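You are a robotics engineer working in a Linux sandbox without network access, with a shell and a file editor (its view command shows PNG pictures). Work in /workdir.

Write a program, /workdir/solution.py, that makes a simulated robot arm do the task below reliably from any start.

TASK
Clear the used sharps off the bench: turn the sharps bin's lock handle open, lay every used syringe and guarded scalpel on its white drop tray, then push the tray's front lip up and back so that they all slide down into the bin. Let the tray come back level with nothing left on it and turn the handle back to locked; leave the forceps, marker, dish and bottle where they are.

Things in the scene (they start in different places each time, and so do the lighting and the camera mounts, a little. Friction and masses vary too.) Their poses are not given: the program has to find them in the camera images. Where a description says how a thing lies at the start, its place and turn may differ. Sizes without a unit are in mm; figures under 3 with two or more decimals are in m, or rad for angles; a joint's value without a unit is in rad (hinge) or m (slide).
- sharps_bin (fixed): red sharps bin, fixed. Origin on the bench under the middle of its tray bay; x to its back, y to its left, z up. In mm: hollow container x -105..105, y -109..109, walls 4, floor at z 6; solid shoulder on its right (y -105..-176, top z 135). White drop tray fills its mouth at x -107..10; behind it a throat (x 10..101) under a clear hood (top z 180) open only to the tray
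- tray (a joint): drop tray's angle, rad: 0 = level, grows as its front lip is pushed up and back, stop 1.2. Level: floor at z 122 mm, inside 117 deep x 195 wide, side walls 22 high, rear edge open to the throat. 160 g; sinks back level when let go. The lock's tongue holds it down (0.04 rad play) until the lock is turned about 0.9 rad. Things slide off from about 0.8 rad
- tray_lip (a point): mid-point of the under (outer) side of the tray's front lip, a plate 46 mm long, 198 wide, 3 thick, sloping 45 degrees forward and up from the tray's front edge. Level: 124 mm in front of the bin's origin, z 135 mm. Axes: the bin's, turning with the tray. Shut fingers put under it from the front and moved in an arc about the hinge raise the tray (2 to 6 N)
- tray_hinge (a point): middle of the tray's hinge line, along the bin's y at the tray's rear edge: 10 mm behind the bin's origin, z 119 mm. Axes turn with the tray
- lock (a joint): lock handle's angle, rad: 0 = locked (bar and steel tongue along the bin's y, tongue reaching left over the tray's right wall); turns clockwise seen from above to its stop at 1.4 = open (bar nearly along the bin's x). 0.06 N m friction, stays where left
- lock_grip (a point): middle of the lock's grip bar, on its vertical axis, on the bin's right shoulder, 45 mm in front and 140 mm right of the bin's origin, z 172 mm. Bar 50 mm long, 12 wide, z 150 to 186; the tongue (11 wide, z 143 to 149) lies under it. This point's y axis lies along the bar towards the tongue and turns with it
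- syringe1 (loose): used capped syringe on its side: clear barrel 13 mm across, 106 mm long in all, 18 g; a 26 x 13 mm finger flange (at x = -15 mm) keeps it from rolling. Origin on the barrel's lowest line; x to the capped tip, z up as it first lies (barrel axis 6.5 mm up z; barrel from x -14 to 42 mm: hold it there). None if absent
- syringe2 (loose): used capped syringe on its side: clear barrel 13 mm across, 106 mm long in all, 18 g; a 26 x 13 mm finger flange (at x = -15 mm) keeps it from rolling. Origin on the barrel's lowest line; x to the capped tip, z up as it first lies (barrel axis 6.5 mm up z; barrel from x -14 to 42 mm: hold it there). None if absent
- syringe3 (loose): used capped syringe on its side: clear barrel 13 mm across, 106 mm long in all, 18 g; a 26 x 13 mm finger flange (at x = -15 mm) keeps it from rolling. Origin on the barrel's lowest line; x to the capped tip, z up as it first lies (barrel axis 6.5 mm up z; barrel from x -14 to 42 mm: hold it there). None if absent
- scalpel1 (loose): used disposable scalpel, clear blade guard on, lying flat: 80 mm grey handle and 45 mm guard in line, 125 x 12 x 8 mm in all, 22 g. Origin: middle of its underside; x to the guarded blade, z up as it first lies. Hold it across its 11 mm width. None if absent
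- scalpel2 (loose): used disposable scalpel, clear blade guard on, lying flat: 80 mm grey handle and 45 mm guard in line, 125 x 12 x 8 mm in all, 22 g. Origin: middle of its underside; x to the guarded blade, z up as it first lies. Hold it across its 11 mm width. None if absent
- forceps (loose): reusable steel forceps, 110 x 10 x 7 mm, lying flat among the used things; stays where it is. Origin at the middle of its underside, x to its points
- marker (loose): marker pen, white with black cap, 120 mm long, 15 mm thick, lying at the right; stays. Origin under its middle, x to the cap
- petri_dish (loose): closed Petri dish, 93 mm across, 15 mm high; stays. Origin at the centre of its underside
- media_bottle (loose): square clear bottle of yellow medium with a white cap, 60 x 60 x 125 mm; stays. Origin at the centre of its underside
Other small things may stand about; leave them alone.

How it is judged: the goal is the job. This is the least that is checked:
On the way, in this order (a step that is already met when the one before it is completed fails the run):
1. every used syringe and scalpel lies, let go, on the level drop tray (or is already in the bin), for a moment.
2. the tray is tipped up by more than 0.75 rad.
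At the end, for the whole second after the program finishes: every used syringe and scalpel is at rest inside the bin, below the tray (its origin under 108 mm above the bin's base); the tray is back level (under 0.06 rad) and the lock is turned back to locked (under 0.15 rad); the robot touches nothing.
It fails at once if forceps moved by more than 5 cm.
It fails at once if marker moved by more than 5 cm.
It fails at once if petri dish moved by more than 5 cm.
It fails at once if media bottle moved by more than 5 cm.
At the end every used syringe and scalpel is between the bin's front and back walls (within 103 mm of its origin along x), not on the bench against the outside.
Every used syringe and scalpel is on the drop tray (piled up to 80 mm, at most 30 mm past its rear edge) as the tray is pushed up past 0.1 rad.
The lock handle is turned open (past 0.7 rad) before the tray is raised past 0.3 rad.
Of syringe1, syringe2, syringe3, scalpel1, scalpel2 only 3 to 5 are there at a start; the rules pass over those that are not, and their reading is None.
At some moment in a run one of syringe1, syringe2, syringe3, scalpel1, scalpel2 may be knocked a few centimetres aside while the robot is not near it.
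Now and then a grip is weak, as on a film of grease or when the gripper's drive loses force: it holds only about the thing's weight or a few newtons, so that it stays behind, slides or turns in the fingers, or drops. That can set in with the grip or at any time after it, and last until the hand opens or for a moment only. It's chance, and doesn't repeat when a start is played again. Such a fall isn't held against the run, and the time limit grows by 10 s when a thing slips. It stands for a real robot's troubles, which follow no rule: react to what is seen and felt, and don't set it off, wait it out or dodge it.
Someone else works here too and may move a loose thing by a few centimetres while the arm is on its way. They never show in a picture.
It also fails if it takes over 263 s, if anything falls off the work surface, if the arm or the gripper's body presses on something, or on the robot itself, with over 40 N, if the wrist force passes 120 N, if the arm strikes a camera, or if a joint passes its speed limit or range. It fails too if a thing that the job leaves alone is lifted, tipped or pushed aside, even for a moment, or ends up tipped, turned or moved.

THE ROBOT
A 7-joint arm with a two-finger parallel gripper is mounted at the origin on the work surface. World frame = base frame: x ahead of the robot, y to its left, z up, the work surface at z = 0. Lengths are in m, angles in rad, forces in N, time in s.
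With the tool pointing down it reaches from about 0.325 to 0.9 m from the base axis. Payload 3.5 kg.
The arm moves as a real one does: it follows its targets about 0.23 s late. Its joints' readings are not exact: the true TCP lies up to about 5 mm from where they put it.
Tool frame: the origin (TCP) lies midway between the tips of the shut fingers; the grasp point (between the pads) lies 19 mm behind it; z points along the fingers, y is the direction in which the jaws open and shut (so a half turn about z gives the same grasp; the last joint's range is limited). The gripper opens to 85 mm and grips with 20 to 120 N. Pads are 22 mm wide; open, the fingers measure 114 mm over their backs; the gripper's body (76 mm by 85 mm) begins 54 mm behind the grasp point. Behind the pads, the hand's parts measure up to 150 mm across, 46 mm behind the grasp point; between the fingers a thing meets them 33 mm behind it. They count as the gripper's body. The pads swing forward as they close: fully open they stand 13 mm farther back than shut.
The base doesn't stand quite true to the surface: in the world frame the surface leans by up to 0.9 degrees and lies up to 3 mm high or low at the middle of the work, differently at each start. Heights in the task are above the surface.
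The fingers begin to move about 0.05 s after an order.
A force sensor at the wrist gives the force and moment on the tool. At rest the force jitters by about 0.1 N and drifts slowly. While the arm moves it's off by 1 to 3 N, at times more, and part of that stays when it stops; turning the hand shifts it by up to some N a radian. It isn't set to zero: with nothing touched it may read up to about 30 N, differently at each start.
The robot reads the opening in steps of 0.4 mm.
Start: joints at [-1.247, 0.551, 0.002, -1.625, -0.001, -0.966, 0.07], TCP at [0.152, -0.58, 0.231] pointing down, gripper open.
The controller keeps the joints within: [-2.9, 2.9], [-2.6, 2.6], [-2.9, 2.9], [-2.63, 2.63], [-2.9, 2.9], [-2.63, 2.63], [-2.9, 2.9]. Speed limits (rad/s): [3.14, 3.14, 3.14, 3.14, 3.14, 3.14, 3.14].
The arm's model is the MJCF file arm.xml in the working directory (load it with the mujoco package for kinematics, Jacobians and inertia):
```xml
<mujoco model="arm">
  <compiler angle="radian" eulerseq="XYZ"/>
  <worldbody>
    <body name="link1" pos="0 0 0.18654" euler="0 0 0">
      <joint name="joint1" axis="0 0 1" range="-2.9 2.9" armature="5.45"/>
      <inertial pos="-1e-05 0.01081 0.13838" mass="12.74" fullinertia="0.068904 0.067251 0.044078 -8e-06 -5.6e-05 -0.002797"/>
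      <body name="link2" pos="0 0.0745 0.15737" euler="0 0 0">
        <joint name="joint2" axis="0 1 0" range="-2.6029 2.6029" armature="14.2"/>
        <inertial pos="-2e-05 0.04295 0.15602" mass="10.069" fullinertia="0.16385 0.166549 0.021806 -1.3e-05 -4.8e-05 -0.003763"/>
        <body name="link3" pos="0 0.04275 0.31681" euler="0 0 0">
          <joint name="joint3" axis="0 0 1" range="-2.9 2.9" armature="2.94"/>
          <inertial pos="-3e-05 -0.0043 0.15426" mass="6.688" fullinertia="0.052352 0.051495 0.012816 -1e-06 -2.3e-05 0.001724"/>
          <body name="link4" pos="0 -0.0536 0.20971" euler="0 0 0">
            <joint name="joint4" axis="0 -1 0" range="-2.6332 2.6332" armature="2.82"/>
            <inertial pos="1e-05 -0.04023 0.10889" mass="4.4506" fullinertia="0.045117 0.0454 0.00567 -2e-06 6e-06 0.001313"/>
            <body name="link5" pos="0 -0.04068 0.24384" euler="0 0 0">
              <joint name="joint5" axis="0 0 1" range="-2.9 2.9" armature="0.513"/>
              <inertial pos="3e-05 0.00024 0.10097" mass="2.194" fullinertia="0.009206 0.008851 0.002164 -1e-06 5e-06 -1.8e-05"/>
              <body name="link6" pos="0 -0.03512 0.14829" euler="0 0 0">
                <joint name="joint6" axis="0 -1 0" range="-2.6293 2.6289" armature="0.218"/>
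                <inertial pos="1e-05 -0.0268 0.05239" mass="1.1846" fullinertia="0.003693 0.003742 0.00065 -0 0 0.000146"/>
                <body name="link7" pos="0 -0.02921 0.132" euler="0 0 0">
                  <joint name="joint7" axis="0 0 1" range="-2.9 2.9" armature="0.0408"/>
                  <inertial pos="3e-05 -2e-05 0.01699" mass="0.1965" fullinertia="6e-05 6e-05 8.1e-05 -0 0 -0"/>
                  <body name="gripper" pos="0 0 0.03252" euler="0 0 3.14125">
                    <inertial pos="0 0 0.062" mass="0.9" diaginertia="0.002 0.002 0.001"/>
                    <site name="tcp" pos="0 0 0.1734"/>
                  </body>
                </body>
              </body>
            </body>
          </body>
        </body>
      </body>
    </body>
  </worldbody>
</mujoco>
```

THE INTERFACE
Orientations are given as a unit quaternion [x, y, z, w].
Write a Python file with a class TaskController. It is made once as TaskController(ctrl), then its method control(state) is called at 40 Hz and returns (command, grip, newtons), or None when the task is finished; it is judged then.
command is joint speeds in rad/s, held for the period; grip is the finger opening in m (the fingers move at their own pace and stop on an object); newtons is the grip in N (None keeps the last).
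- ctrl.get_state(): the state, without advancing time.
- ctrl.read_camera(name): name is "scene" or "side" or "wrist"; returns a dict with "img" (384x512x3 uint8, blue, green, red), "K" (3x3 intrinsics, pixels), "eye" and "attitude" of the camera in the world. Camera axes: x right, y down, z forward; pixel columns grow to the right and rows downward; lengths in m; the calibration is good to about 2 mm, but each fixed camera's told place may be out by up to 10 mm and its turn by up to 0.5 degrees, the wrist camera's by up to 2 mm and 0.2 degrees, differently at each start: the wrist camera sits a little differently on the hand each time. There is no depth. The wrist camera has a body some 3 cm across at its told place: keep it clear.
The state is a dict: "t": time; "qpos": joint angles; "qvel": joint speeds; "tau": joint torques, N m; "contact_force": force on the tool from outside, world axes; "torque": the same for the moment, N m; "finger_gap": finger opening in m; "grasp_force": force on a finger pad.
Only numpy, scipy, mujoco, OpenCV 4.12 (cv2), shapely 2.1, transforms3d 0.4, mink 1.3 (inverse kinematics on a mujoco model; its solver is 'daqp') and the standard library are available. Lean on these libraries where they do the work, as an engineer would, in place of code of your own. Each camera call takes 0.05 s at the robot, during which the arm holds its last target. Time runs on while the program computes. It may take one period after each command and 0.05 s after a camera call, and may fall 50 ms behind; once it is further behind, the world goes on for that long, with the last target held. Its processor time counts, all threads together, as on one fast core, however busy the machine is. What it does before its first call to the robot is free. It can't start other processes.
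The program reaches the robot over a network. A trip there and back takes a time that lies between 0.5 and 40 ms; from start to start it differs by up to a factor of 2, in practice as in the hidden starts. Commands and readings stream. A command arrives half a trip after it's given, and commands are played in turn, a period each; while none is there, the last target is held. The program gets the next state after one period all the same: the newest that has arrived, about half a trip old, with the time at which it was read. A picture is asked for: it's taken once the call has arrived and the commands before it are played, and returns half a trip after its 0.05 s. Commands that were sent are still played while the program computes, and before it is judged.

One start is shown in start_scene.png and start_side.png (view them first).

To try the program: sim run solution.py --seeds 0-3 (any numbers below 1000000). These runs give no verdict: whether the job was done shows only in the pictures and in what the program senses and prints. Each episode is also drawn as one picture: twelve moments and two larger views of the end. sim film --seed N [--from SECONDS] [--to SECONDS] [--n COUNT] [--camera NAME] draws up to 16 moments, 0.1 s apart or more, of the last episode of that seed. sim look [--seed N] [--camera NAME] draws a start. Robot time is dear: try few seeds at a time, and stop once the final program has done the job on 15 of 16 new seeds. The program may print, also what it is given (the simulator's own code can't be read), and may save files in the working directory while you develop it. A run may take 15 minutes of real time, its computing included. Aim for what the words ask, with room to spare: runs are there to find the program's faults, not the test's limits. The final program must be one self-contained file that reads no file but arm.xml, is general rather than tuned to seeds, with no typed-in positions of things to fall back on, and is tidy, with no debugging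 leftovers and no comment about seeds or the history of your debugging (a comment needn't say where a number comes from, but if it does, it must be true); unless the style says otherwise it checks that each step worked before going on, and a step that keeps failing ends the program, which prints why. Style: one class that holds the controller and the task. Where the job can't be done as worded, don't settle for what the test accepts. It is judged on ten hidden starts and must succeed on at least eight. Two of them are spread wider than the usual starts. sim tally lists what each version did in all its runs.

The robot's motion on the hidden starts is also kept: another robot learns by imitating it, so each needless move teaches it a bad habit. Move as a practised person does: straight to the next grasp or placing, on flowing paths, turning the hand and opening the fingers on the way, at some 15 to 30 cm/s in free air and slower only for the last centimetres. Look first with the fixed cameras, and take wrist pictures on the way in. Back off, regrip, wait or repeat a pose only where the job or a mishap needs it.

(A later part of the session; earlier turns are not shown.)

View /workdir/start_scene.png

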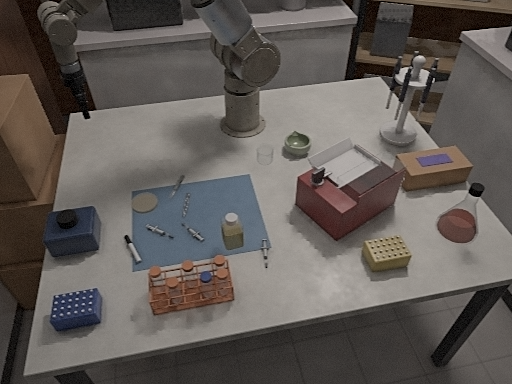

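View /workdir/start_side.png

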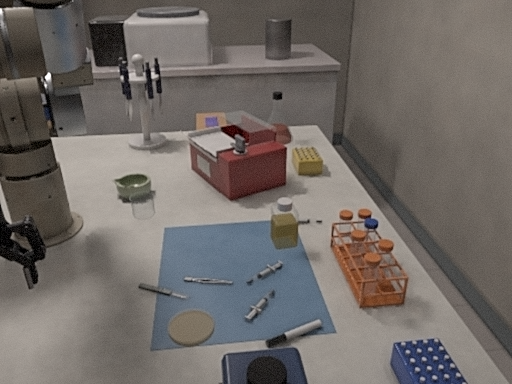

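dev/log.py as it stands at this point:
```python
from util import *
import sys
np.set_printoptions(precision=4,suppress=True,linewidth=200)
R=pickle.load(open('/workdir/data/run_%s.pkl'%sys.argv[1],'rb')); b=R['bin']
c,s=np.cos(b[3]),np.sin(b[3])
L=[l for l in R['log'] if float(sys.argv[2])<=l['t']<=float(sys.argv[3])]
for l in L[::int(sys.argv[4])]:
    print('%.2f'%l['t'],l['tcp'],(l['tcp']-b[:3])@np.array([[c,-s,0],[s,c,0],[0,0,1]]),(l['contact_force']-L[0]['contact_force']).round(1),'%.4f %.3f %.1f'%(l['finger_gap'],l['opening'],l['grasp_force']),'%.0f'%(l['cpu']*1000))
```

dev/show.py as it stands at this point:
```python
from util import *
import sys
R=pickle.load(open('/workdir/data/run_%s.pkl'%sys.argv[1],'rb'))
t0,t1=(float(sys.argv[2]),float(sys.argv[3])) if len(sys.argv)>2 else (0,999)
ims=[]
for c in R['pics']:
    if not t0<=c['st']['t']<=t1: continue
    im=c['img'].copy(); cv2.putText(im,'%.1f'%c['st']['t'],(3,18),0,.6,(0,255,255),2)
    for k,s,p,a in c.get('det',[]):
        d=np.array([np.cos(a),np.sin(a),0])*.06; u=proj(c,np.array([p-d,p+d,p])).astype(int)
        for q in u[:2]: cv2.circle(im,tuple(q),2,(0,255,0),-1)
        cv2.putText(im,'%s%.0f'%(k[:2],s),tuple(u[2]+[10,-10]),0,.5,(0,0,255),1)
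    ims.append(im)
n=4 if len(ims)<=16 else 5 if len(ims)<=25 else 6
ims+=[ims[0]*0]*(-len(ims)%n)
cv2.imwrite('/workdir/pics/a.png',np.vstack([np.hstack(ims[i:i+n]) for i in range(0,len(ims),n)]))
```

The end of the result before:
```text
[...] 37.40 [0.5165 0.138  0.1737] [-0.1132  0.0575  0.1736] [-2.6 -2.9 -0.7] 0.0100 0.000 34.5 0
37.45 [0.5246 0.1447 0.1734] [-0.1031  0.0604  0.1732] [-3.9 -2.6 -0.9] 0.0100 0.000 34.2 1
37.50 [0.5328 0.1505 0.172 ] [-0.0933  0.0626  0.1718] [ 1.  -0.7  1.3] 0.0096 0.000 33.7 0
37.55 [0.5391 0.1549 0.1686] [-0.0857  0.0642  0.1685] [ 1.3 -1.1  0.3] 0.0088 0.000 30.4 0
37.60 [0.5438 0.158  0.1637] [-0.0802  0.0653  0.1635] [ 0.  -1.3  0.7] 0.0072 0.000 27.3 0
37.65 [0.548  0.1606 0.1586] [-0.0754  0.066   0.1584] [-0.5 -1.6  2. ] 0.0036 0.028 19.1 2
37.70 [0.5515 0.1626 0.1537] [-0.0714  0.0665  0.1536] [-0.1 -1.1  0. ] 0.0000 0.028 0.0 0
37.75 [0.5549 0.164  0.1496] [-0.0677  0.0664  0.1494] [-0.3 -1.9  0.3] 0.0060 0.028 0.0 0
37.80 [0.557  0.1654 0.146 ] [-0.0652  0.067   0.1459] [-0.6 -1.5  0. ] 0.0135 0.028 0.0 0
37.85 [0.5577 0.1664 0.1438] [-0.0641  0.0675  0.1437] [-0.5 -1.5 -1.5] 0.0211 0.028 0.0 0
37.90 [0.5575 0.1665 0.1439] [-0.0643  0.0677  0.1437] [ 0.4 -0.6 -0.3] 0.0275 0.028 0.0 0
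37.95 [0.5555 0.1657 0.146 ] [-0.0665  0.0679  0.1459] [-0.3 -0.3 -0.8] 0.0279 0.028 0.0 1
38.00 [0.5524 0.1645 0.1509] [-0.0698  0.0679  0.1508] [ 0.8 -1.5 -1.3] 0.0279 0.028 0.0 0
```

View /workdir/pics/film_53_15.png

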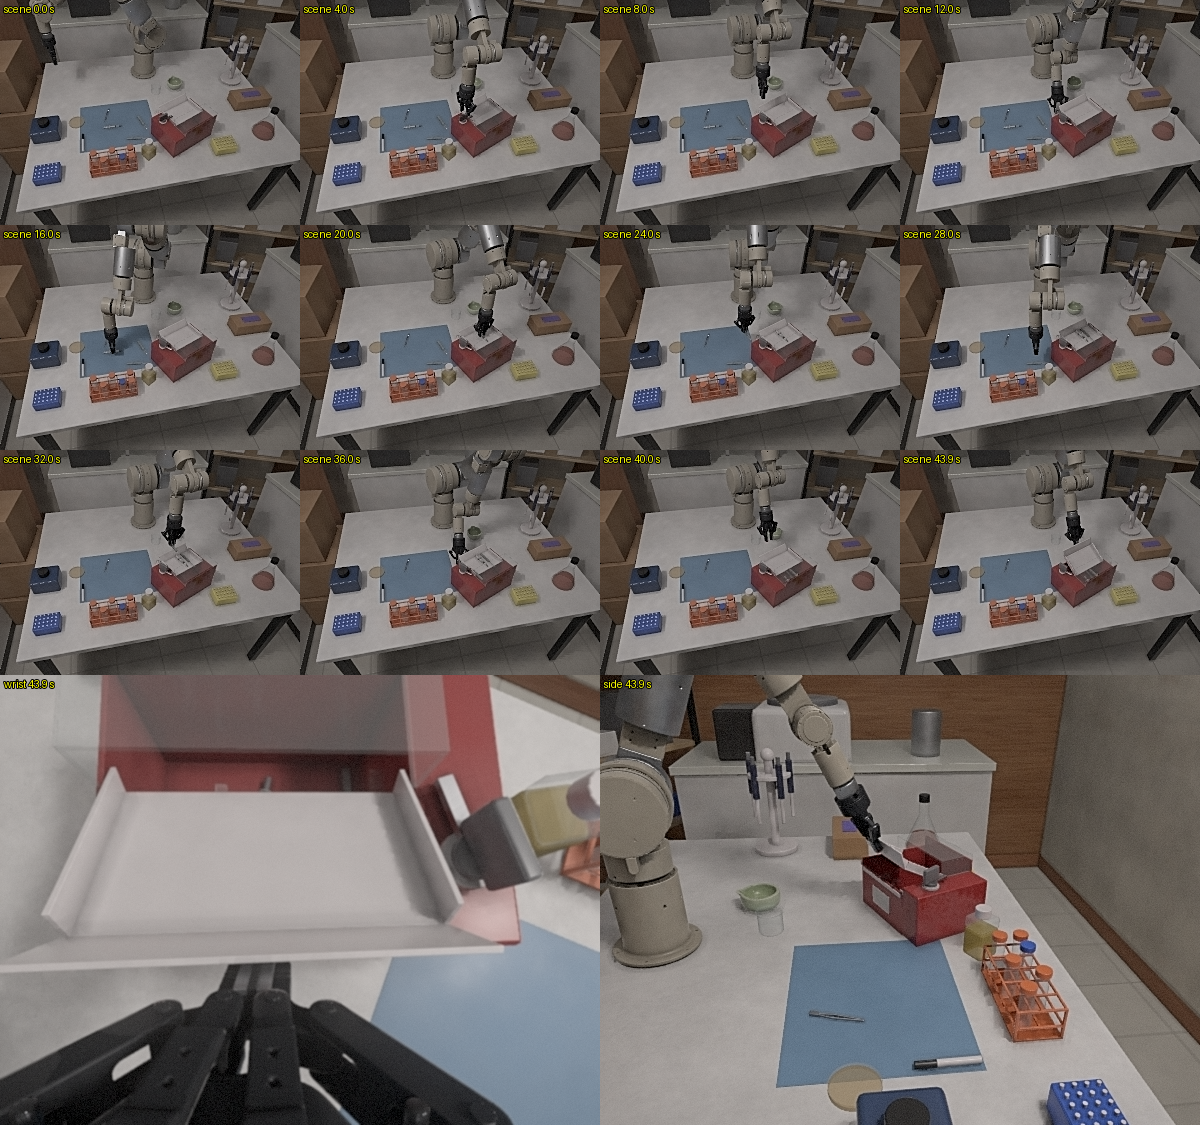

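```bash
cd /workdir/dev; python log.py 1.4668 40.8 43 2; python show.py 1.4668 7 41
```

View /workdir/pics/a.png

View /workdir/pics/part_3_15.png

```text
40.81 [0.4717 0.0235 0.2508] [-0.199  -0.0305  0.2507] [0. 0. 0.] 0.0279 0.028 0.0 16
40.86 [0.4716 0.0236 0.2512] [-0.1991 -0.0304  0.2511] [0.  0.1 0.6] 0.0279 0.028 0.0 15
40.91 [0.4715 0.0234 0.2514] [-0.1992 -0.0305  0.2513] [0.3 0.2 0.3] 0.0279 0.000 0.0 8
40.96 [0.4715 0.0234 0.2516] [-0.1993 -0.0305  0.2514] [ 0.4 -0.1 -0.1] 0.0279 0.000 0.0 0
41.01 [0.4715 0.0234 0.2516] [-0.1992 -0.0305  0.2515] [ 0.4  0.1 -0.2] 0.0219 0.000 0.0 0
41.06 [0.4715 0.0236 0.2513] [-0.1991 -0.0304  0.2512] [ 0.  -0.7 -0.5] 0.0147 0.000 0.0 0
41.11 [0.4721 0.0244 0.2505] [-0.1983 -0.0299  0.2504] [-0.2 -0.7 -0.2] 0.0072 0.000 0.0 0
41.16 [0.4732 0.026  0.2491] [-0.1967 -0.0289  0.2489] [ 1.1 -0.4 -0.3] 0.0008 0.000 0.0 0
41.21 [0.4733 0.0283 0.2461] [-0.1957 -0.0267  0.246 ] [ 0.7 -0.6 -0.9] 0.0000 0.000 0.0 0
41.26 [0.4721 0.0321 0.242 ] [-0.1953 -0.0228  0.2418] [ 3.  -0.7  0.1] 0.0000 0.000 0.0 0
41.31 [0.4705 0.0378 0.2369] [-0.1946 -0.0169  0.2368] [0.8 0.2 0.2] 0.0000 0.000 0.0 0
41.36 [0.4692 0.0445 0.2304] [-0.1931 -0.0102  0.2302] [1.4 1.4 1.8] 0.0000 0.000 0.0 0
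41.41 [0.4692 0.0517 0.2218] [-0.1904 -0.0036  0.2216] [1.2 1.2 0.2] 0.0000 0.000 0.0 0
41.46 [0.4701 0.0582 0.2108] [-0.187   0.002   0.2107] [ 0.2  0.4 -0.4] 0.0000 0.000 0.0 1
41.51 [0.4709 0.0622 0.1989] [-0.1847  0.0054  0.1988] [ 0.4  1.6 -0.6] 0.0000 0.000 0.0 0
41.56 [0.4718 0.0638 0.188 ] [-0.1832  0.0065  0.1879] [-0.3  0.7 -2.1] 0.0000 0.000 0.0 0
41.61 [0.4737 0.0641 0.1788] [-0.1814  0.0061  0.1786] [-0.7  2.4  0. ] 0.0000 0.000 0.0 1
41.66 [0.4762 0.0635 0.171 ] [-0.1793  0.0045  0.1709] [-0.1  0.4 -2.4] 0.0000 0.000 0.0 0
41.71 [0.4791 0.0628 0.1645] [-0.1769  0.0028  0.1643] [ 0.3  1.  -1.5] 0.0000 0.000 0.0 0
41.76 [0.4822 0.0625 0.1586] [-0.1742  0.0013  0.1584] [ 0.5 -0.1 -0.4] 0.0000 0.000 0.0 0
41.81 [0.485  0.0625 0.153 ] [-0.1716  0.0002  0.1528] [-0.6 -2.1 -0.8] 0.0000 0.000 0.0 0
41.86 [0.4877 0.0629 0.1478] [-0.1689 -0.0004  0.1476] [-0.  -1.5  0.1] 0.0000 0.000 0.0 0
41.91 [0.4904 0.0636 0.1433] [-0.1661 -0.0009  0.1431] [-0.1 -0.   0.1] 0.0000 0.000 0.0 0
41.96 [0.4931 0.0644 0.1395] [-0.1633 -0.0012  0.1393] [-0.5 -0.9 -0. ] 0.0000 0.000 0.0 0
42.01 [0.4955 0.0661 0.1363] [-0.1605 -0.0006  0.1362] [-0.9 -0.3 -1.3] 0.0000 0.000 0.0 0
42.06 [0.4989 0.0676 0.1346] [-0.1568 -0.0005  0.1345] [-0.2  1.8 -0.9] 0.0000 0.000 0.0 0
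42.11 [0.5026 0.069  0.1336] [-0.1529 -0.0006  0.1335] [-0.3  0.5 -0.8] 0.0000 0.000 0.0 0
42.16 [0.5065 0.0706 0.1333] [-0.1486 -0.0007  0.1331] [ 0.7  0.1 -0.6] 0.0000 0.000 0.0 1
42.21 [0.5076 0.0711 0.1322] [-0.1474 -0.0007  0.132 ] [-5.6 -2.4  0.3] -0.0000 0.000 1.3 0
42.26 [0.508  0.0713 0.1315] [-0.1469 -0.0006  0.1313] [-12.   -5.6   3.4] -0.0000 0.000 4.6 0
42.31 [0.508  0.0714 0.1317] [-0.1469 -0.0005  0.1315] [-15.3  -7.4   0.9] -0.0000 0.000 7.0 1
42.36 [0.5083 0.0716 0.1329] [-0.1466 -0.0005  0.1327] [-18.2  -9.    1.7] -0.0000 0.000 8.5 0
42.41 [0.5088 0.0718 0.1357] [-0.146  -0.0005  0.1355] [-21.1 -10.4   2.7] -0.0000 0.000 9.6 0
42.46 [0.5098 0.0722 0.14  ] [-0.1449 -0.0005  0.1398] [-23.8 -11.3   5.3] -0.0000 0.000 10.4 0
42.51 [0.5112 0.0728 0.1451] [-0.1434 -0.0006  0.1449] [-25.2 -11.3   6. ] -0.0000 0.000 10.9 0
42.56 [0.513  0.0735 0.1507] [-0.1415 -0.0006  0.1506] [-27.7 -10.7   7.7] -0.0000 0.000 11.2 0
42.61 [0.515  0.0743 0.1566] [-0.1393 -0.0006  0.1565] [-27.5  -9.9   9.1] -0.0000 0.000 11.5 1
```

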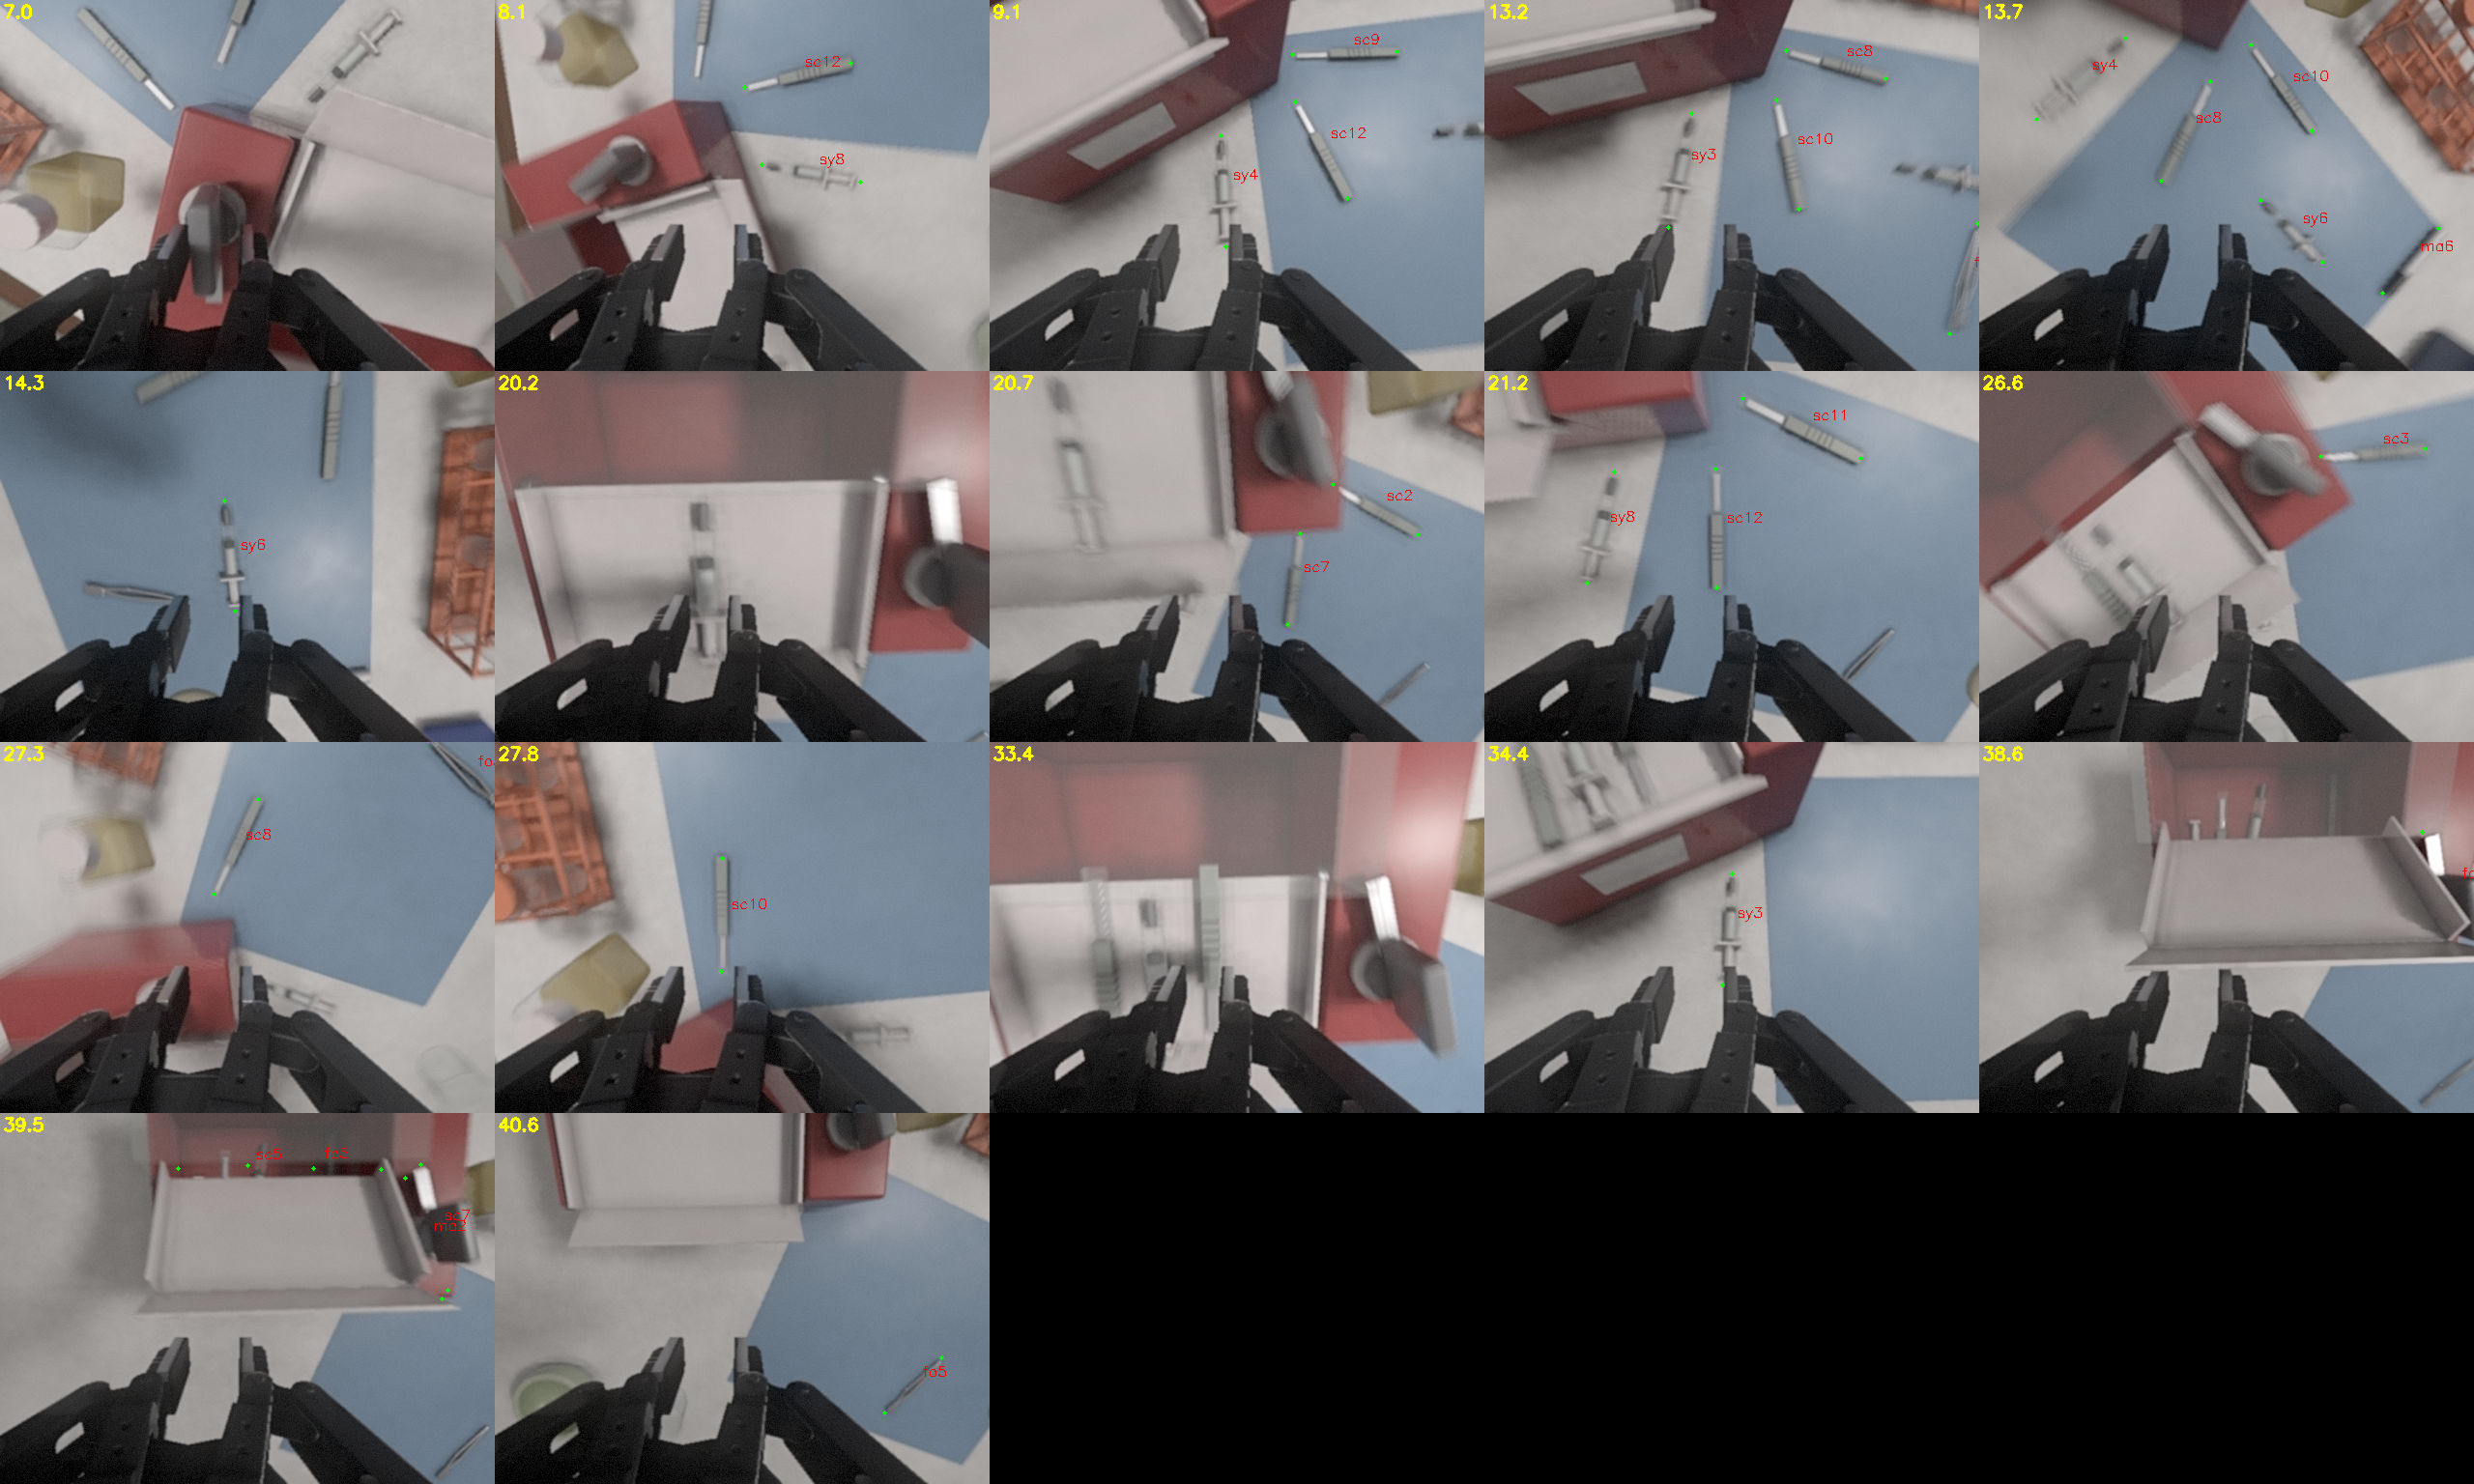

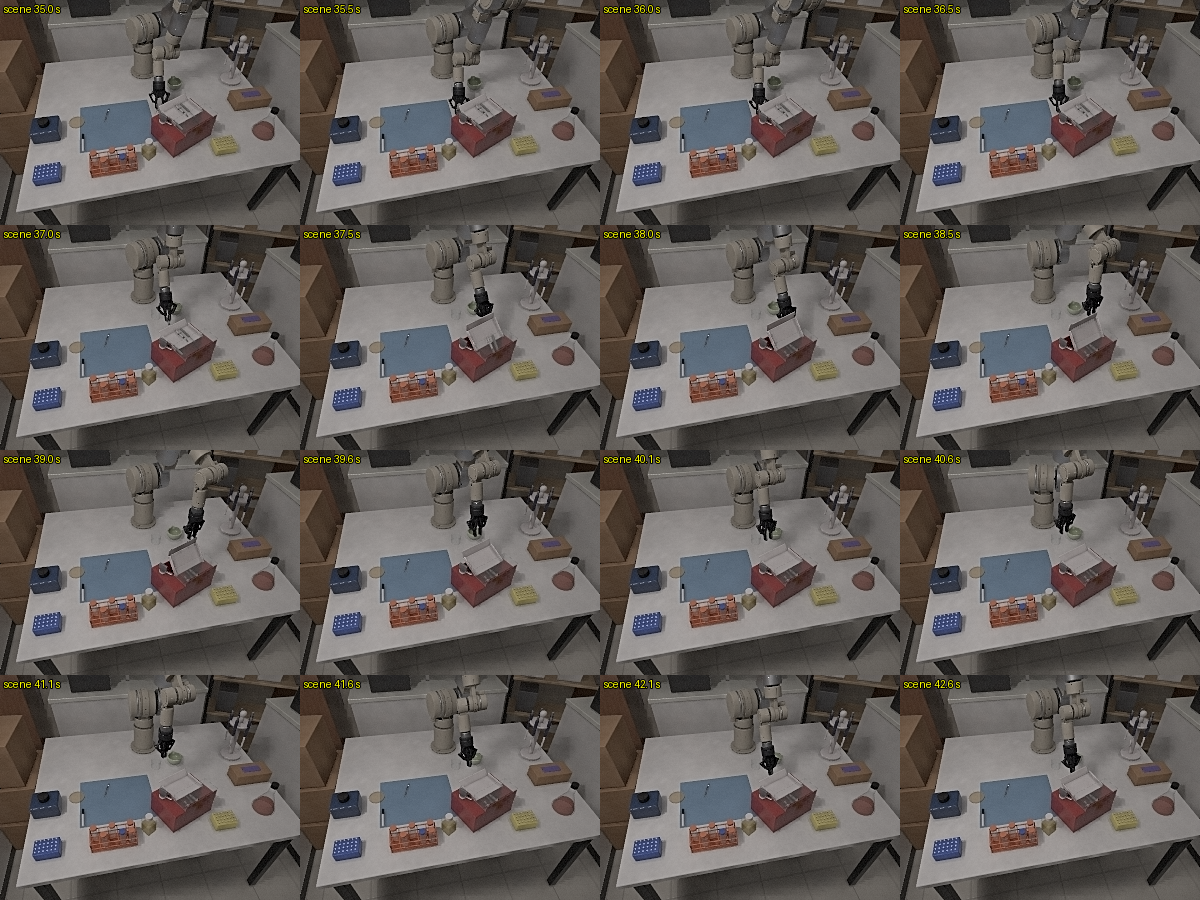

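```bash
cd /workdir/dev; python log.py 1.4642 45.6 50 4; python log.py 1.4793 30 33 4; python log.py 1.5004 49.2 52 4; python log.py 1.4642 16 17.4 2; python show.py 1.4642 13 21
```

View /workdir/pics/a.png

```text
45.61 [0.3829 0.1171 0.1293] [-0.1453 -0.0004  0.1309] [0. 0. 0.] -0.0000 0.000 4.5 0
45.71 [0.3839 0.1176 0.1325] [-0.1442 -0.0004  0.1341] [-5.  -2.9  1.7] -0.0000 0.000 6.3 0
45.81 [0.3863 0.1188 0.1408] [-0.1415 -0.0004  0.1424] [-8.8 -1.6  3.3] -0.0000 0.000 7.6 1
45.91 [0.3899 0.1207 0.1518] [-0.1374 -0.0003  0.1534] [-9.9 -0.6  5. ] -0.0000 0.000 7.3 0
46.01 [0.3945 0.1231 0.1633] [-0.1322 -0.0001  0.1649] [-11.2   0.4   5.7] -0.0000 0.000 7.1 0
46.11 [0.4053 0.1281 0.177 ] [-0.1203 -0.0005  0.1786] [ 2.5 -1.8  3.6] -0.0000 0.000 3.7 0
46.21 [0.412  0.1315 0.1879] [-0.1128 -0.0004  0.1895] [ 2.  -0.6  3.3] -0.0000 0.000 3.4 0
46.31 [0.4189 0.135  0.1973] [-0.1051 -0.0003  0.1989] [2.5 1.8 5.3] -0.0000 0.000 2.6 1
46.41 [0.4252 0.1382 0.2047] [-0.098  -0.0002  0.2063] [5.  2.6 1.4] 0.0000 0.000 1.6 0
46.51 [0.4309 0.141  0.2106] [-0.0916 -0.0003  0.2122] [8.4 2.9 0.1] 0.0000 0.000 0.6 0
46.61 [0.4361 0.1435 0.2155] [-0.0859 -0.0003  0.2171] [7.7 3.6 0.2] 0.0000 0.000 0.4 0
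46.71 [0.4412 0.146  0.2201] [-0.0802 -0.0004  0.2217] [ 8.   3.3 -0.5] 0.0000 0.000 0.3 0
46.81 [0.4465 0.1484 0.2243] [-0.0744 -0.0005  0.2259] [8.2 3.8 0.4] 0.0000 0.000 0.3 0
46.91 [0.452  0.1508 0.2282] [-0.0684 -0.0007  0.2298] [ 8.1  3.4 -0.6] 0.0000 0.000 0.3 0
47.01 [0.4576 0.1534 0.2322] [-0.0622 -0.0009  0.2338] [7.8 2.8 0.7] 0.0000 0.000 0.3 0
47.11 [0.4629 0.1562 0.2352] [-0.0562 -0.0007  0.2367] [8.7 3.4 0.4] -0.0000 0.000 0.3 0
47.21 [0.4666 0.1582 0.2369] [-0.052  -0.0006  0.2385] [ 8.7  2.9 -0.3] -0.0000 0.000 0.3 0
47.31 [0.4683 0.1592 0.2377] [-0.0501 -0.0004  0.2393] [ 9.   3.3 -0. ] -0.0000 0.000 0.3 0
47.41 [0.4688 0.1596 0.238 ] [-0.0494 -0.0003  0.2396] [8.7 3.1 0.3] -0.0000 0.000 0.2 0
47.51 [0.469  0.1599 0.2382] [-0.0491 -0.0001  0.2398] [ 8.8  2.9 -0.1] -0.0000 0.000 0.2 0
47.61 [0.4692 0.1601 0.2383] [-0.0489 -0.      0.2399] [8.7 2.9 0.2] -0.0000 0.000 0.2 0
47.71 [0.4693 0.1602 0.2384] [-0.0487  0.      0.24  ] [9.  2.7 0.2] -0.0000 0.000 0.2 0
47.81 [0.4693 0.1603 0.2384] [-0.0487  0.0001  0.24  ] [8.8 2.6 0.3] -0.0000 0.000 0.2 0
47.91 [0.4694 0.1603 0.2384] [-0.0486  0.0001  0.24  ] [8.6 2.8 0.3] -0.0000 0.000 0.2 0
48.01 [0.4694 0.1603 0.2384] [-0.0486  0.      0.24  ] [9.  3.4 0.8] -0.0000 0.000 0.3 0
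48.11 [0.4672 0.1591 0.2369] [-0.0511 -0.      0.2385] [9.6 4.5 1.6] -0.0000 0.000 0.2 0
48.21 [0.4598 0.1556 0.2325] [-0.0593  0.0001  0.2341] [ 9.5  4.  -0.2] 0.0000 0.000 0.0 0
48.31 [0.4492 0.1507 0.2255] [-0.071   0.0004  0.2271] [9.7 3.6 0.6] 0.0000 0.000 0.0 0
48.41 [0.4384 0.1457 0.2168] [-0.0828  0.0007  0.2184] [9.2 3.2 1. ] 0.0000 0.000 0.0 0
48.51 [0.428  0.1405 0.2058] [-0.0945  0.0006  0.2074] [10.   3.8  1.6] 0.0000 0.000 0.1 0
48.61 [0.4184 0.1358 0.1929] [-0.1052  0.0006  0.1945] [7.6 4.  0.4] -0.0000 0.000 0.3 1
48.71 [0.4099 0.1316 0.1785] [-0.1147  0.0006  0.1801] [8.8 3.1 0.4] -0.0000 0.000 0.3 0
48.81 [0.4024 0.1279 0.1635] [-0.1231  0.0006  0.1651] [9.8 2.9 0.7] -0.0000 0.000 0.4 0
48.91 [0.3953 0.1242 0.1512] [-0.131   0.0005  0.1528] [ 8.3  4.5 -1.2] 0.0000 0.000 0.1 0
49.01 [0.3877 0.1202 0.1439] [-0.1396  0.0002  0.1455] [ 8.5  4.4 -0.5] 0.0000 0.000 0.1 1
49.11 [0.3779 0.1149 0.1421] [-0.1507 -0.0002  0.1437] [ 8.9  4.6 -0.7] 0.0000 0.040 0.1 0
49.21 [0.3695 0.1085 0.1489] [-0.1611 -0.0022  0.1504] [ 9.1  3.4 -2.9] 0.0048 0.040 0.0 0
49.31 [0.3681 0.103  0.1659] [-0.1648 -0.0066  0.1675] [8.8 2.3 0.5] 0.0195 0.040 0.0 0
49.41 [0.3751 0.0964 0.1881] [-0.1614 -0.0155  0.1897] [9.2 3.7 1.8] 0.0346 0.040 0.0 0
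49.51 [0.3891 0.0887 0.2093] [-0.1523 -0.0286  0.2109] [ 8.9  4.6 -0.6] 0.0398 0.040 0.0 0
49.61 [0.4079 0.0805 0.2265] [-0.1391 -0.0443  0.2281] [7.2 2.1 1.7] 0.0398 0.040 0.0 0
49.71 [0.4304 0.073  0.239 ] [-0.1222 -0.061   0.2406] [8.6 1.7 0.6] 0.0398 0.040 0.0 0
49.88 [0.4726 0.0583 0.2468] [-0.0908 -0.0928  0.2484] [11.6  4.  -0.8] 0.0398 0.040 0.0 20
49.98 [0.4901 0.0517 0.2439] [-0.0781 -0.1066  0.2455] [7.3 2.2 1.4] 0.0398 0.040 0.0 14
30.00 [0.4771 0.1065 0.1435] [-0.1393 -0.      0.1474] [0. 0. 0.] 0.0000 0.000 7.4 0
30.10 [0.4803 0.1095 0.1551] [-0.135 -0.     0.159] [-3.   1.9  2.9] -0.0000 0.000 7.4 0
30.20 [0.4843 0.1132 0.1669] [-0.1295 -0.      0.1708] [-3.8  2.9  6.5] -0.0000 0.000 7.1 0
30.30 [0.4923 0.1193 0.1797] [-0.1195 -0.0009  0.1836] [4.4 7.2 1.7] -0.0000 0.000 3.8 0
30.40 [0.4984 0.1246 0.1904] [-0.1114 -0.0011  0.1943] [3.1 7.4 4.9] -0.0000 0.000 4.0 1
30.50 [0.5034 0.1292 0.1988] [-0.1046 -0.001   0.2028] [4.9 7.9 3.1] -0.0000 0.000 3.5 1
30.60 [0.5078 0.1334 0.2054] [-0.0985 -0.001   0.2093] [ 8.   8.4 -1.6] -0.0000 0.000 2.0 0
30.70 [0.5135 0.1383 0.2113] [-0.0911 -0.0012  0.2152] [12.1 10.9 -0.9] -0.0000 0.000 1.1 0
30.80 [0.518  0.1426 0.2159] [-0.0848 -0.0011  0.2198] [11.2  9.6 -0.9] -0.0000 0.000 1.5 0
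30.90 [0.5224 0.1466 0.2201] [-0.0789 -0.0011  0.224 ] [10.5 10.9  0.8] -0.0000 0.000 1.8 0
31.00 [0.5268 0.1507 0.2241] [-0.0729 -0.0011  0.228 ] [ 9.2 11.   3. ] -0.0000 0.000 2.1 0
31.10 [0.5316 0.1552 0.2282] [-0.0663 -0.001   0.2321] [11.2 11.  -0.9] -0.0000 0.000 1.0 0
31.20 [0.5363 0.1596 0.2315] [-0.0599 -0.0009  0.2354] [11.3 11.9 -0.1] -0.0000 0.000 1.1 0
31.30 [0.5403 0.1632 0.234 ] [-0.0545 -0.0009  0.2379] [11.8 12.1  0.4] -0.0000 0.000 1.4 0
31.40 [0.5428 0.1656 0.2354] [-0.051  -0.0009  0.2393] [12.  11.4  0.8] -0.0000 0.000 1.4 0
31.50 [0.5434 0.1666 0.2357] [-0.0499 -0.0005  0.2396] [12.2 11.6 -1.1] -0.0000 0.000 0.6 0
31.60 [0.5436 0.1669 0.2358] [-0.0495 -0.0005  0.2397] [12.6 11.8 -1.9] -0.0000 0.000 0.5 0
31.70 [0.5438 0.1671 0.236 ] [-0.0492 -0.0004  0.2399] [13.  12.2 -2.2] -0.0000 0.000 0.3 0
31.80 [0.5439 0.1673 0.2361] [-0.0491 -0.0004  0.24  ] [12.7 12.3 -2.8] -0.0000 0.000 0.2 0
31.90 [0.544  0.1673 0.2361] [-0.049  -0.0004  0.24  ] [12.8 12.3 -2.8] -0.0000 0.000 0.2 1
32.00 [0.544  0.1674 0.2362] [-0.0489 -0.0004  0.2401] [12.7 12.5 -2.9] -0.0000 0.000 0.2 0
32.10 [0.5441 0.1674 0.2362] [-0.0489 -0.0004  0.2401] [12.7 12.4 -2.7] -0.0000 0.000 0.2 0
32.20 [0.5436 0.1671 0.2358] [-0.0494 -0.0003  0.2397] [13.8 12.4 -1.6] -0.0000 0.000 0.4 0
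32.30 [0.5392 0.1633 0.2326] [-0.0552 -0.0001  0.2366] [13.7 13.8 -2.7] -0.0000 0.000 0.1 0
32.40 [0.5312 0.1558 0.2267] [-0.0661 -0.0003  0.2306] [12.5 14.6 -1.6] 0.0000 0.000 0.0 0
32.50 [0.5222 0.1473 0.2185] [-0.0786 -0.0005  0.2224] [11.7 13.  -2. ] 0.0000 0.000 0.0 0
32.60 [0.5136 0.1391 0.2088] [-0.0905 -0.0007  0.2127] [13.4 13.  -2.6] 0.0000 0.000 0.0 0
32.70 [0.5054 0.1315 0.1966] [-0.1016 -0.0007  0.2005] [12.5 13.3 -2.3] 0.0000 0.000 0.0 0
32.80 [0.4981 0.1249 0.1828] [-0.1115 -0.0007  0.1867] [10.5 11.4 -3.5] 0.0000 0.000 0.5 0
32.90 [0.4919 0.1194 0.1679] [-0.1197 -0.0006  0.1718] [12.8 12.1 -3. ] 0.0000 0.000 0.5 0
33.00 [0.4863 0.1144 0.154 ] [-0.1273 -0.0004  0.1579] [13.5 12.3 -4.2] 0.0000 0.000 0.1 0
49.20 [0.3687 0.2496 0.1307] [-0.1402 -0.0002  0.1338] [0. 0. 0.] 0.0000 0.000 1.4 0
49.30 [0.3703 0.2505 0.1371] [-0.1384 -0.0002  0.1402] [-6.5 -3.   3.3] 0.0000 0.000 4.8 0
49.40 [0.3732 0.2521 0.1474] [-0.1351 -0.0002  0.1506] [-7.4 -5.8  5.5] 0.0000 0.000 5.7 0
49.50 [0.3774 0.2544 0.1593] [-0.1304 -0.0002  0.1624] [-8.7 -5.   6.3] 0.0000 0.000 5.9 0
49.60 [0.3825 0.2572 0.1711] [-0.1245 -0.0002  0.1742] [-11.6  -5.8   9. ] 0.0000 0.000 5.9 1
49.70 [0.3899 0.2613 0.1831] [-0.1161 -0.      0.1862] [-6.1 -3.7  7.6] -0.0000 0.000 4.6 0
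49.80 [0.3957 0.2645 0.1928] [-0.1095 -0.      0.1959] [-7.8 -4.7 10.9] -0.0000 0.000 5.2 0
49.90 [0.4013 0.2675 0.2008] [-0.1031 -0.      0.2039] [-8.3 -5.6 13.1] -0.0000 0.000 5.8 0
50.00 [0.4068 0.2706 0.2073] [-0.0968  0.0001  0.2104] [ 1.3 -1.9  1.7] -0.0000 0.000 1.8 0
50.10 [0.4137 0.2746 0.2134] [-0.0887  0.0003  0.2165] [ 3.3 -0.   3.5] -0.0000 0.000 1.3 0
50.20 [0.419  0.2773 0.2179] [-0.0828  0.0001  0.221 ] [0.8 0.7 4.7] -0.0000 0.000 1.9 1
50.30 [0.4243 0.2799 0.2219] [-0.0769 -0.0001  0.225 ] [4.2 0.7 2. ] -0.0000 0.000 0.8 1
50.40 [0.4298 0.2829 0.226 ] [-0.0707 -0.0001  0.2291] [1.  0.2 4. ] -0.0000 0.000 1.2 0
50.50 [0.4353 0.2859 0.2297] [-0.0644 -0.0001  0.2328] [ 1.6 -0.4  6.3] -0.0000 0.000 1.9 0
50.60 [0.4409 0.289  0.2329] [-0.058 -0.     0.236] [-0.9 -0.5  9.3] -0.0000 0.000 2.9 0
50.70 [0.4455 0.2916 0.2354] [-0.0527  0.      0.2386] [ 0.6 -0.2  9.4] -0.0000 0.000 2.7 0
50.80 [0.4482 0.293  0.2368] [-0.0496  0.      0.2399] [2.1 0.4 8.1] -0.0000 0.000 2.4 0
50.90 [0.449  0.2934 0.237 ] [-0.0487 -0.      0.2402] [2.6 0.8 5.8] -0.0000 0.000 1.6 0
51.00 [0.449  0.2932 0.2367] [-0.0489 -0.0002  0.2398] [3.  0.4 3.4] -0.0000 0.000 0.8 0
51.10 [0.449  0.2932 0.2367] [-0.0489 -0.0002  0.2398] [3.3 0.7 3.6] -0.0000 0.000 0.8 0
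51.20 [0.4491 0.2933 0.2367] [-0.0488 -0.0002  0.2398] [3.2 0.6 3.3] -0.0000 0.000 0.7 0
51.30 [0.4491 0.2933 0.2368] [-0.0487 -0.0001  0.2399] [3.5 0.3 3.5] -0.0000 0.000 0.8 1
51.40 [0.4492 0.2933 0.2368] [-0.0487 -0.0001  0.2399] [3.4 0.2 3.8] -0.0000 0.000 0.8 1
51.50 [0.4491 0.2934 0.2367] [-0.0487 -0.0001  0.2398] [3.9 0.5 4.6] -0.0000 0.000 1.0 0
51.60 [0.4466 0.2918 0.2352] [-0.0516 -0.0003  0.2383] [4.3 0.6 2.5] -0.0000 0.000 0.3 1
51.70 [0.4389 0.2878 0.2304] [-0.0604 -0.0001  0.2335] [5.2 1.2 2.4] 0.0000 0.000 0.0 0
51.80 [0.4281 0.2828 0.2232] [-0.0722  0.0006  0.2263] [5.6 0.2 3.2] 0.0000 0.000 0.0 0
51.90 [0.4174 0.2772 0.2144] [-0.0843  0.0008  0.2175] [4.5 0.6 2.6] 0.0000 0.000 0.0 0
52.00 [0.4073 0.2717 0.2033] [-0.0958  0.0008  0.2064] [ 4.8 -0.4  1.4] 0.0000 0.000 0.0 0
16.01 [ 0.6216 -0.2515  0.0822] [-0.0943 -0.4366  0.0838] [0. 0. 0.] 0.0279 0.028 0.0 0
16.06 [ 0.6283 -0.2503  0.0751] [-0.0878 -0.4385  0.0767] [-1.  -1.1 -0.7] 0.0279 0.028 0.0 0
16.11 [ 0.6346 -0.249   0.0681] [-0.0815 -0.4402  0.0696] [ 0.1 -0.2 -0.8] 0.0279 0.028 0.0 0
16.16 [ 0.6405 -0.2479  0.0613] [-0.0758 -0.4417  0.0629] [-0.9 -0.6 -1.5] 0.0279 0.028 0.0 0
16.21 [ 0.6453 -0.2468  0.055 ] [-0.0709 -0.4429  0.0566] [-0.4 -0.5  0. ] 0.0279 0.028 0.0 0
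16.26 [ 0.649  -0.2459  0.0493] [-0.0673 -0.4437  0.0509] [-1.9  0.8 -0.4] 0.0279 0.028 0.0 0
16.31 [ 0.6516 -0.2454  0.0441] [-0.0647 -0.4444  0.0457] [-2.1 -0.1 -0.4] 0.0279 0.028 0.0 0
16.36 [ 0.6531 -0.2452  0.0391] [-0.0632 -0.4449  0.0407] [-1.1  0.4 -1.2] 0.0279 0.028 0.0 0
16.41 [ 0.6539 -0.245   0.0344] [-0.0624 -0.4451  0.036 ] [-0.6  0.  -1.9] 0.0279 0.028 0.0 0
16.46 [ 0.6545 -0.245   0.0301] [-0.062  -0.4453  0.0317] [-1.2 -0.1 -2.2] 0.0279 0.028 0.0 0
16.51 [ 0.6549 -0.2449  0.0263] [-0.0615 -0.4454  0.0279] [-1.5  0.1 -1.6] 0.0279 0.028 0.0 0
16.56 [ 0.6552 -0.2449  0.023 ] [-0.0613 -0.4456  0.0246] [-1.   1.1 -0.3] 0.0279 0.028 0.0 0
16.61 [ 0.6554 -0.2451  0.0203] [-0.0611 -0.4458  0.0219] [-1.7  0.7 -1. ] 0.0279 0.028 0.0 0
16.66 [ 0.6556 -0.2452  0.0179] [-0.061  -0.446   0.0195] [-1.1  0.1 -1.2] 0.0279 0.028 0.0 0
16.71 [ 0.6558 -0.2452  0.0159] [-0.0608 -0.4461  0.0175] [-1.3 -1.2 -0.8] 0.0279 0.028 0.0 0
16.76 [ 0.656  -0.2452  0.014 ] [-0.0607 -0.4462  0.0156] [-2.  -0.5 -0.9] 0.0279 0.028 0.0 0
16.81 [ 0.656  -0.2452  0.0122] [-0.0606 -0.4461  0.0138] [-2.2 -0.5 -1.1] 0.0279 0.028 0.0 1
16.86 [ 0.6561 -0.2452  0.0111] [-0.0606 -0.4462  0.0127] [-4.8  2.2 15.7] 0.0279 0.028 8.6 1
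16.91 [ 0.6566 -0.2455  0.0111] [-0.0603 -0.4467  0.0127] [-4.7  2.1 14. ] 0.0279 0.028 7.3 0
16.96 [ 0.6567 -0.2455  0.011 ] [-0.0602 -0.4468  0.0126] [-6.4  3.4 20.2] 0.0279 0.000 10.7 0
17.01 [ 0.657  -0.2457  0.0112] [-0.06   -0.4471  0.0127] [-4.7  1.3 13.1] 0.0279 0.000 7.2 0
17.06 [ 0.6581 -0.2455  0.0116] [-0.0589 -0.4474  0.0132] [-0.6  1.2  5.5] 0.0235 0.000 2.9 0
17.11 [ 0.6578 -0.2455  0.0118] [-0.0591 -0.4472  0.0134] [-1.4  0.7  6.6] 0.0159 0.000 4.7 0
17.16 [ 0.6576 -0.2458  0.0123] [-0.0596 -0.4474  0.0139] [-1.5 -1.5 -1.4] 0.0100 0.000 27.5 0
17.21 [ 0.6566 -0.2457  0.0122] [-0.0603 -0.4469  0.0138] [-2.3 -0.2 -1.4] 0.0100 0.000 27.8 0
17.26 [ 0.6567 -0.2455  0.0123] [-0.0601 -0.4467  0.0139] [-1.6 -0.3 -1.7] 0.0100 0.000 27.8 0
17.31 [ 0.6567 -0.2452  0.0125] [-0.06   -0.4465  0.0141] [-1.8  0.  -1.6] 0.0100 0.000 27.8 0
17.36 [ 0.6566 -0.2453  0.0127] [-0.0602 -0.4465  0.0143] [-1.7 -0.5 -1.8] 0.0100 0.000 27.8 0
```

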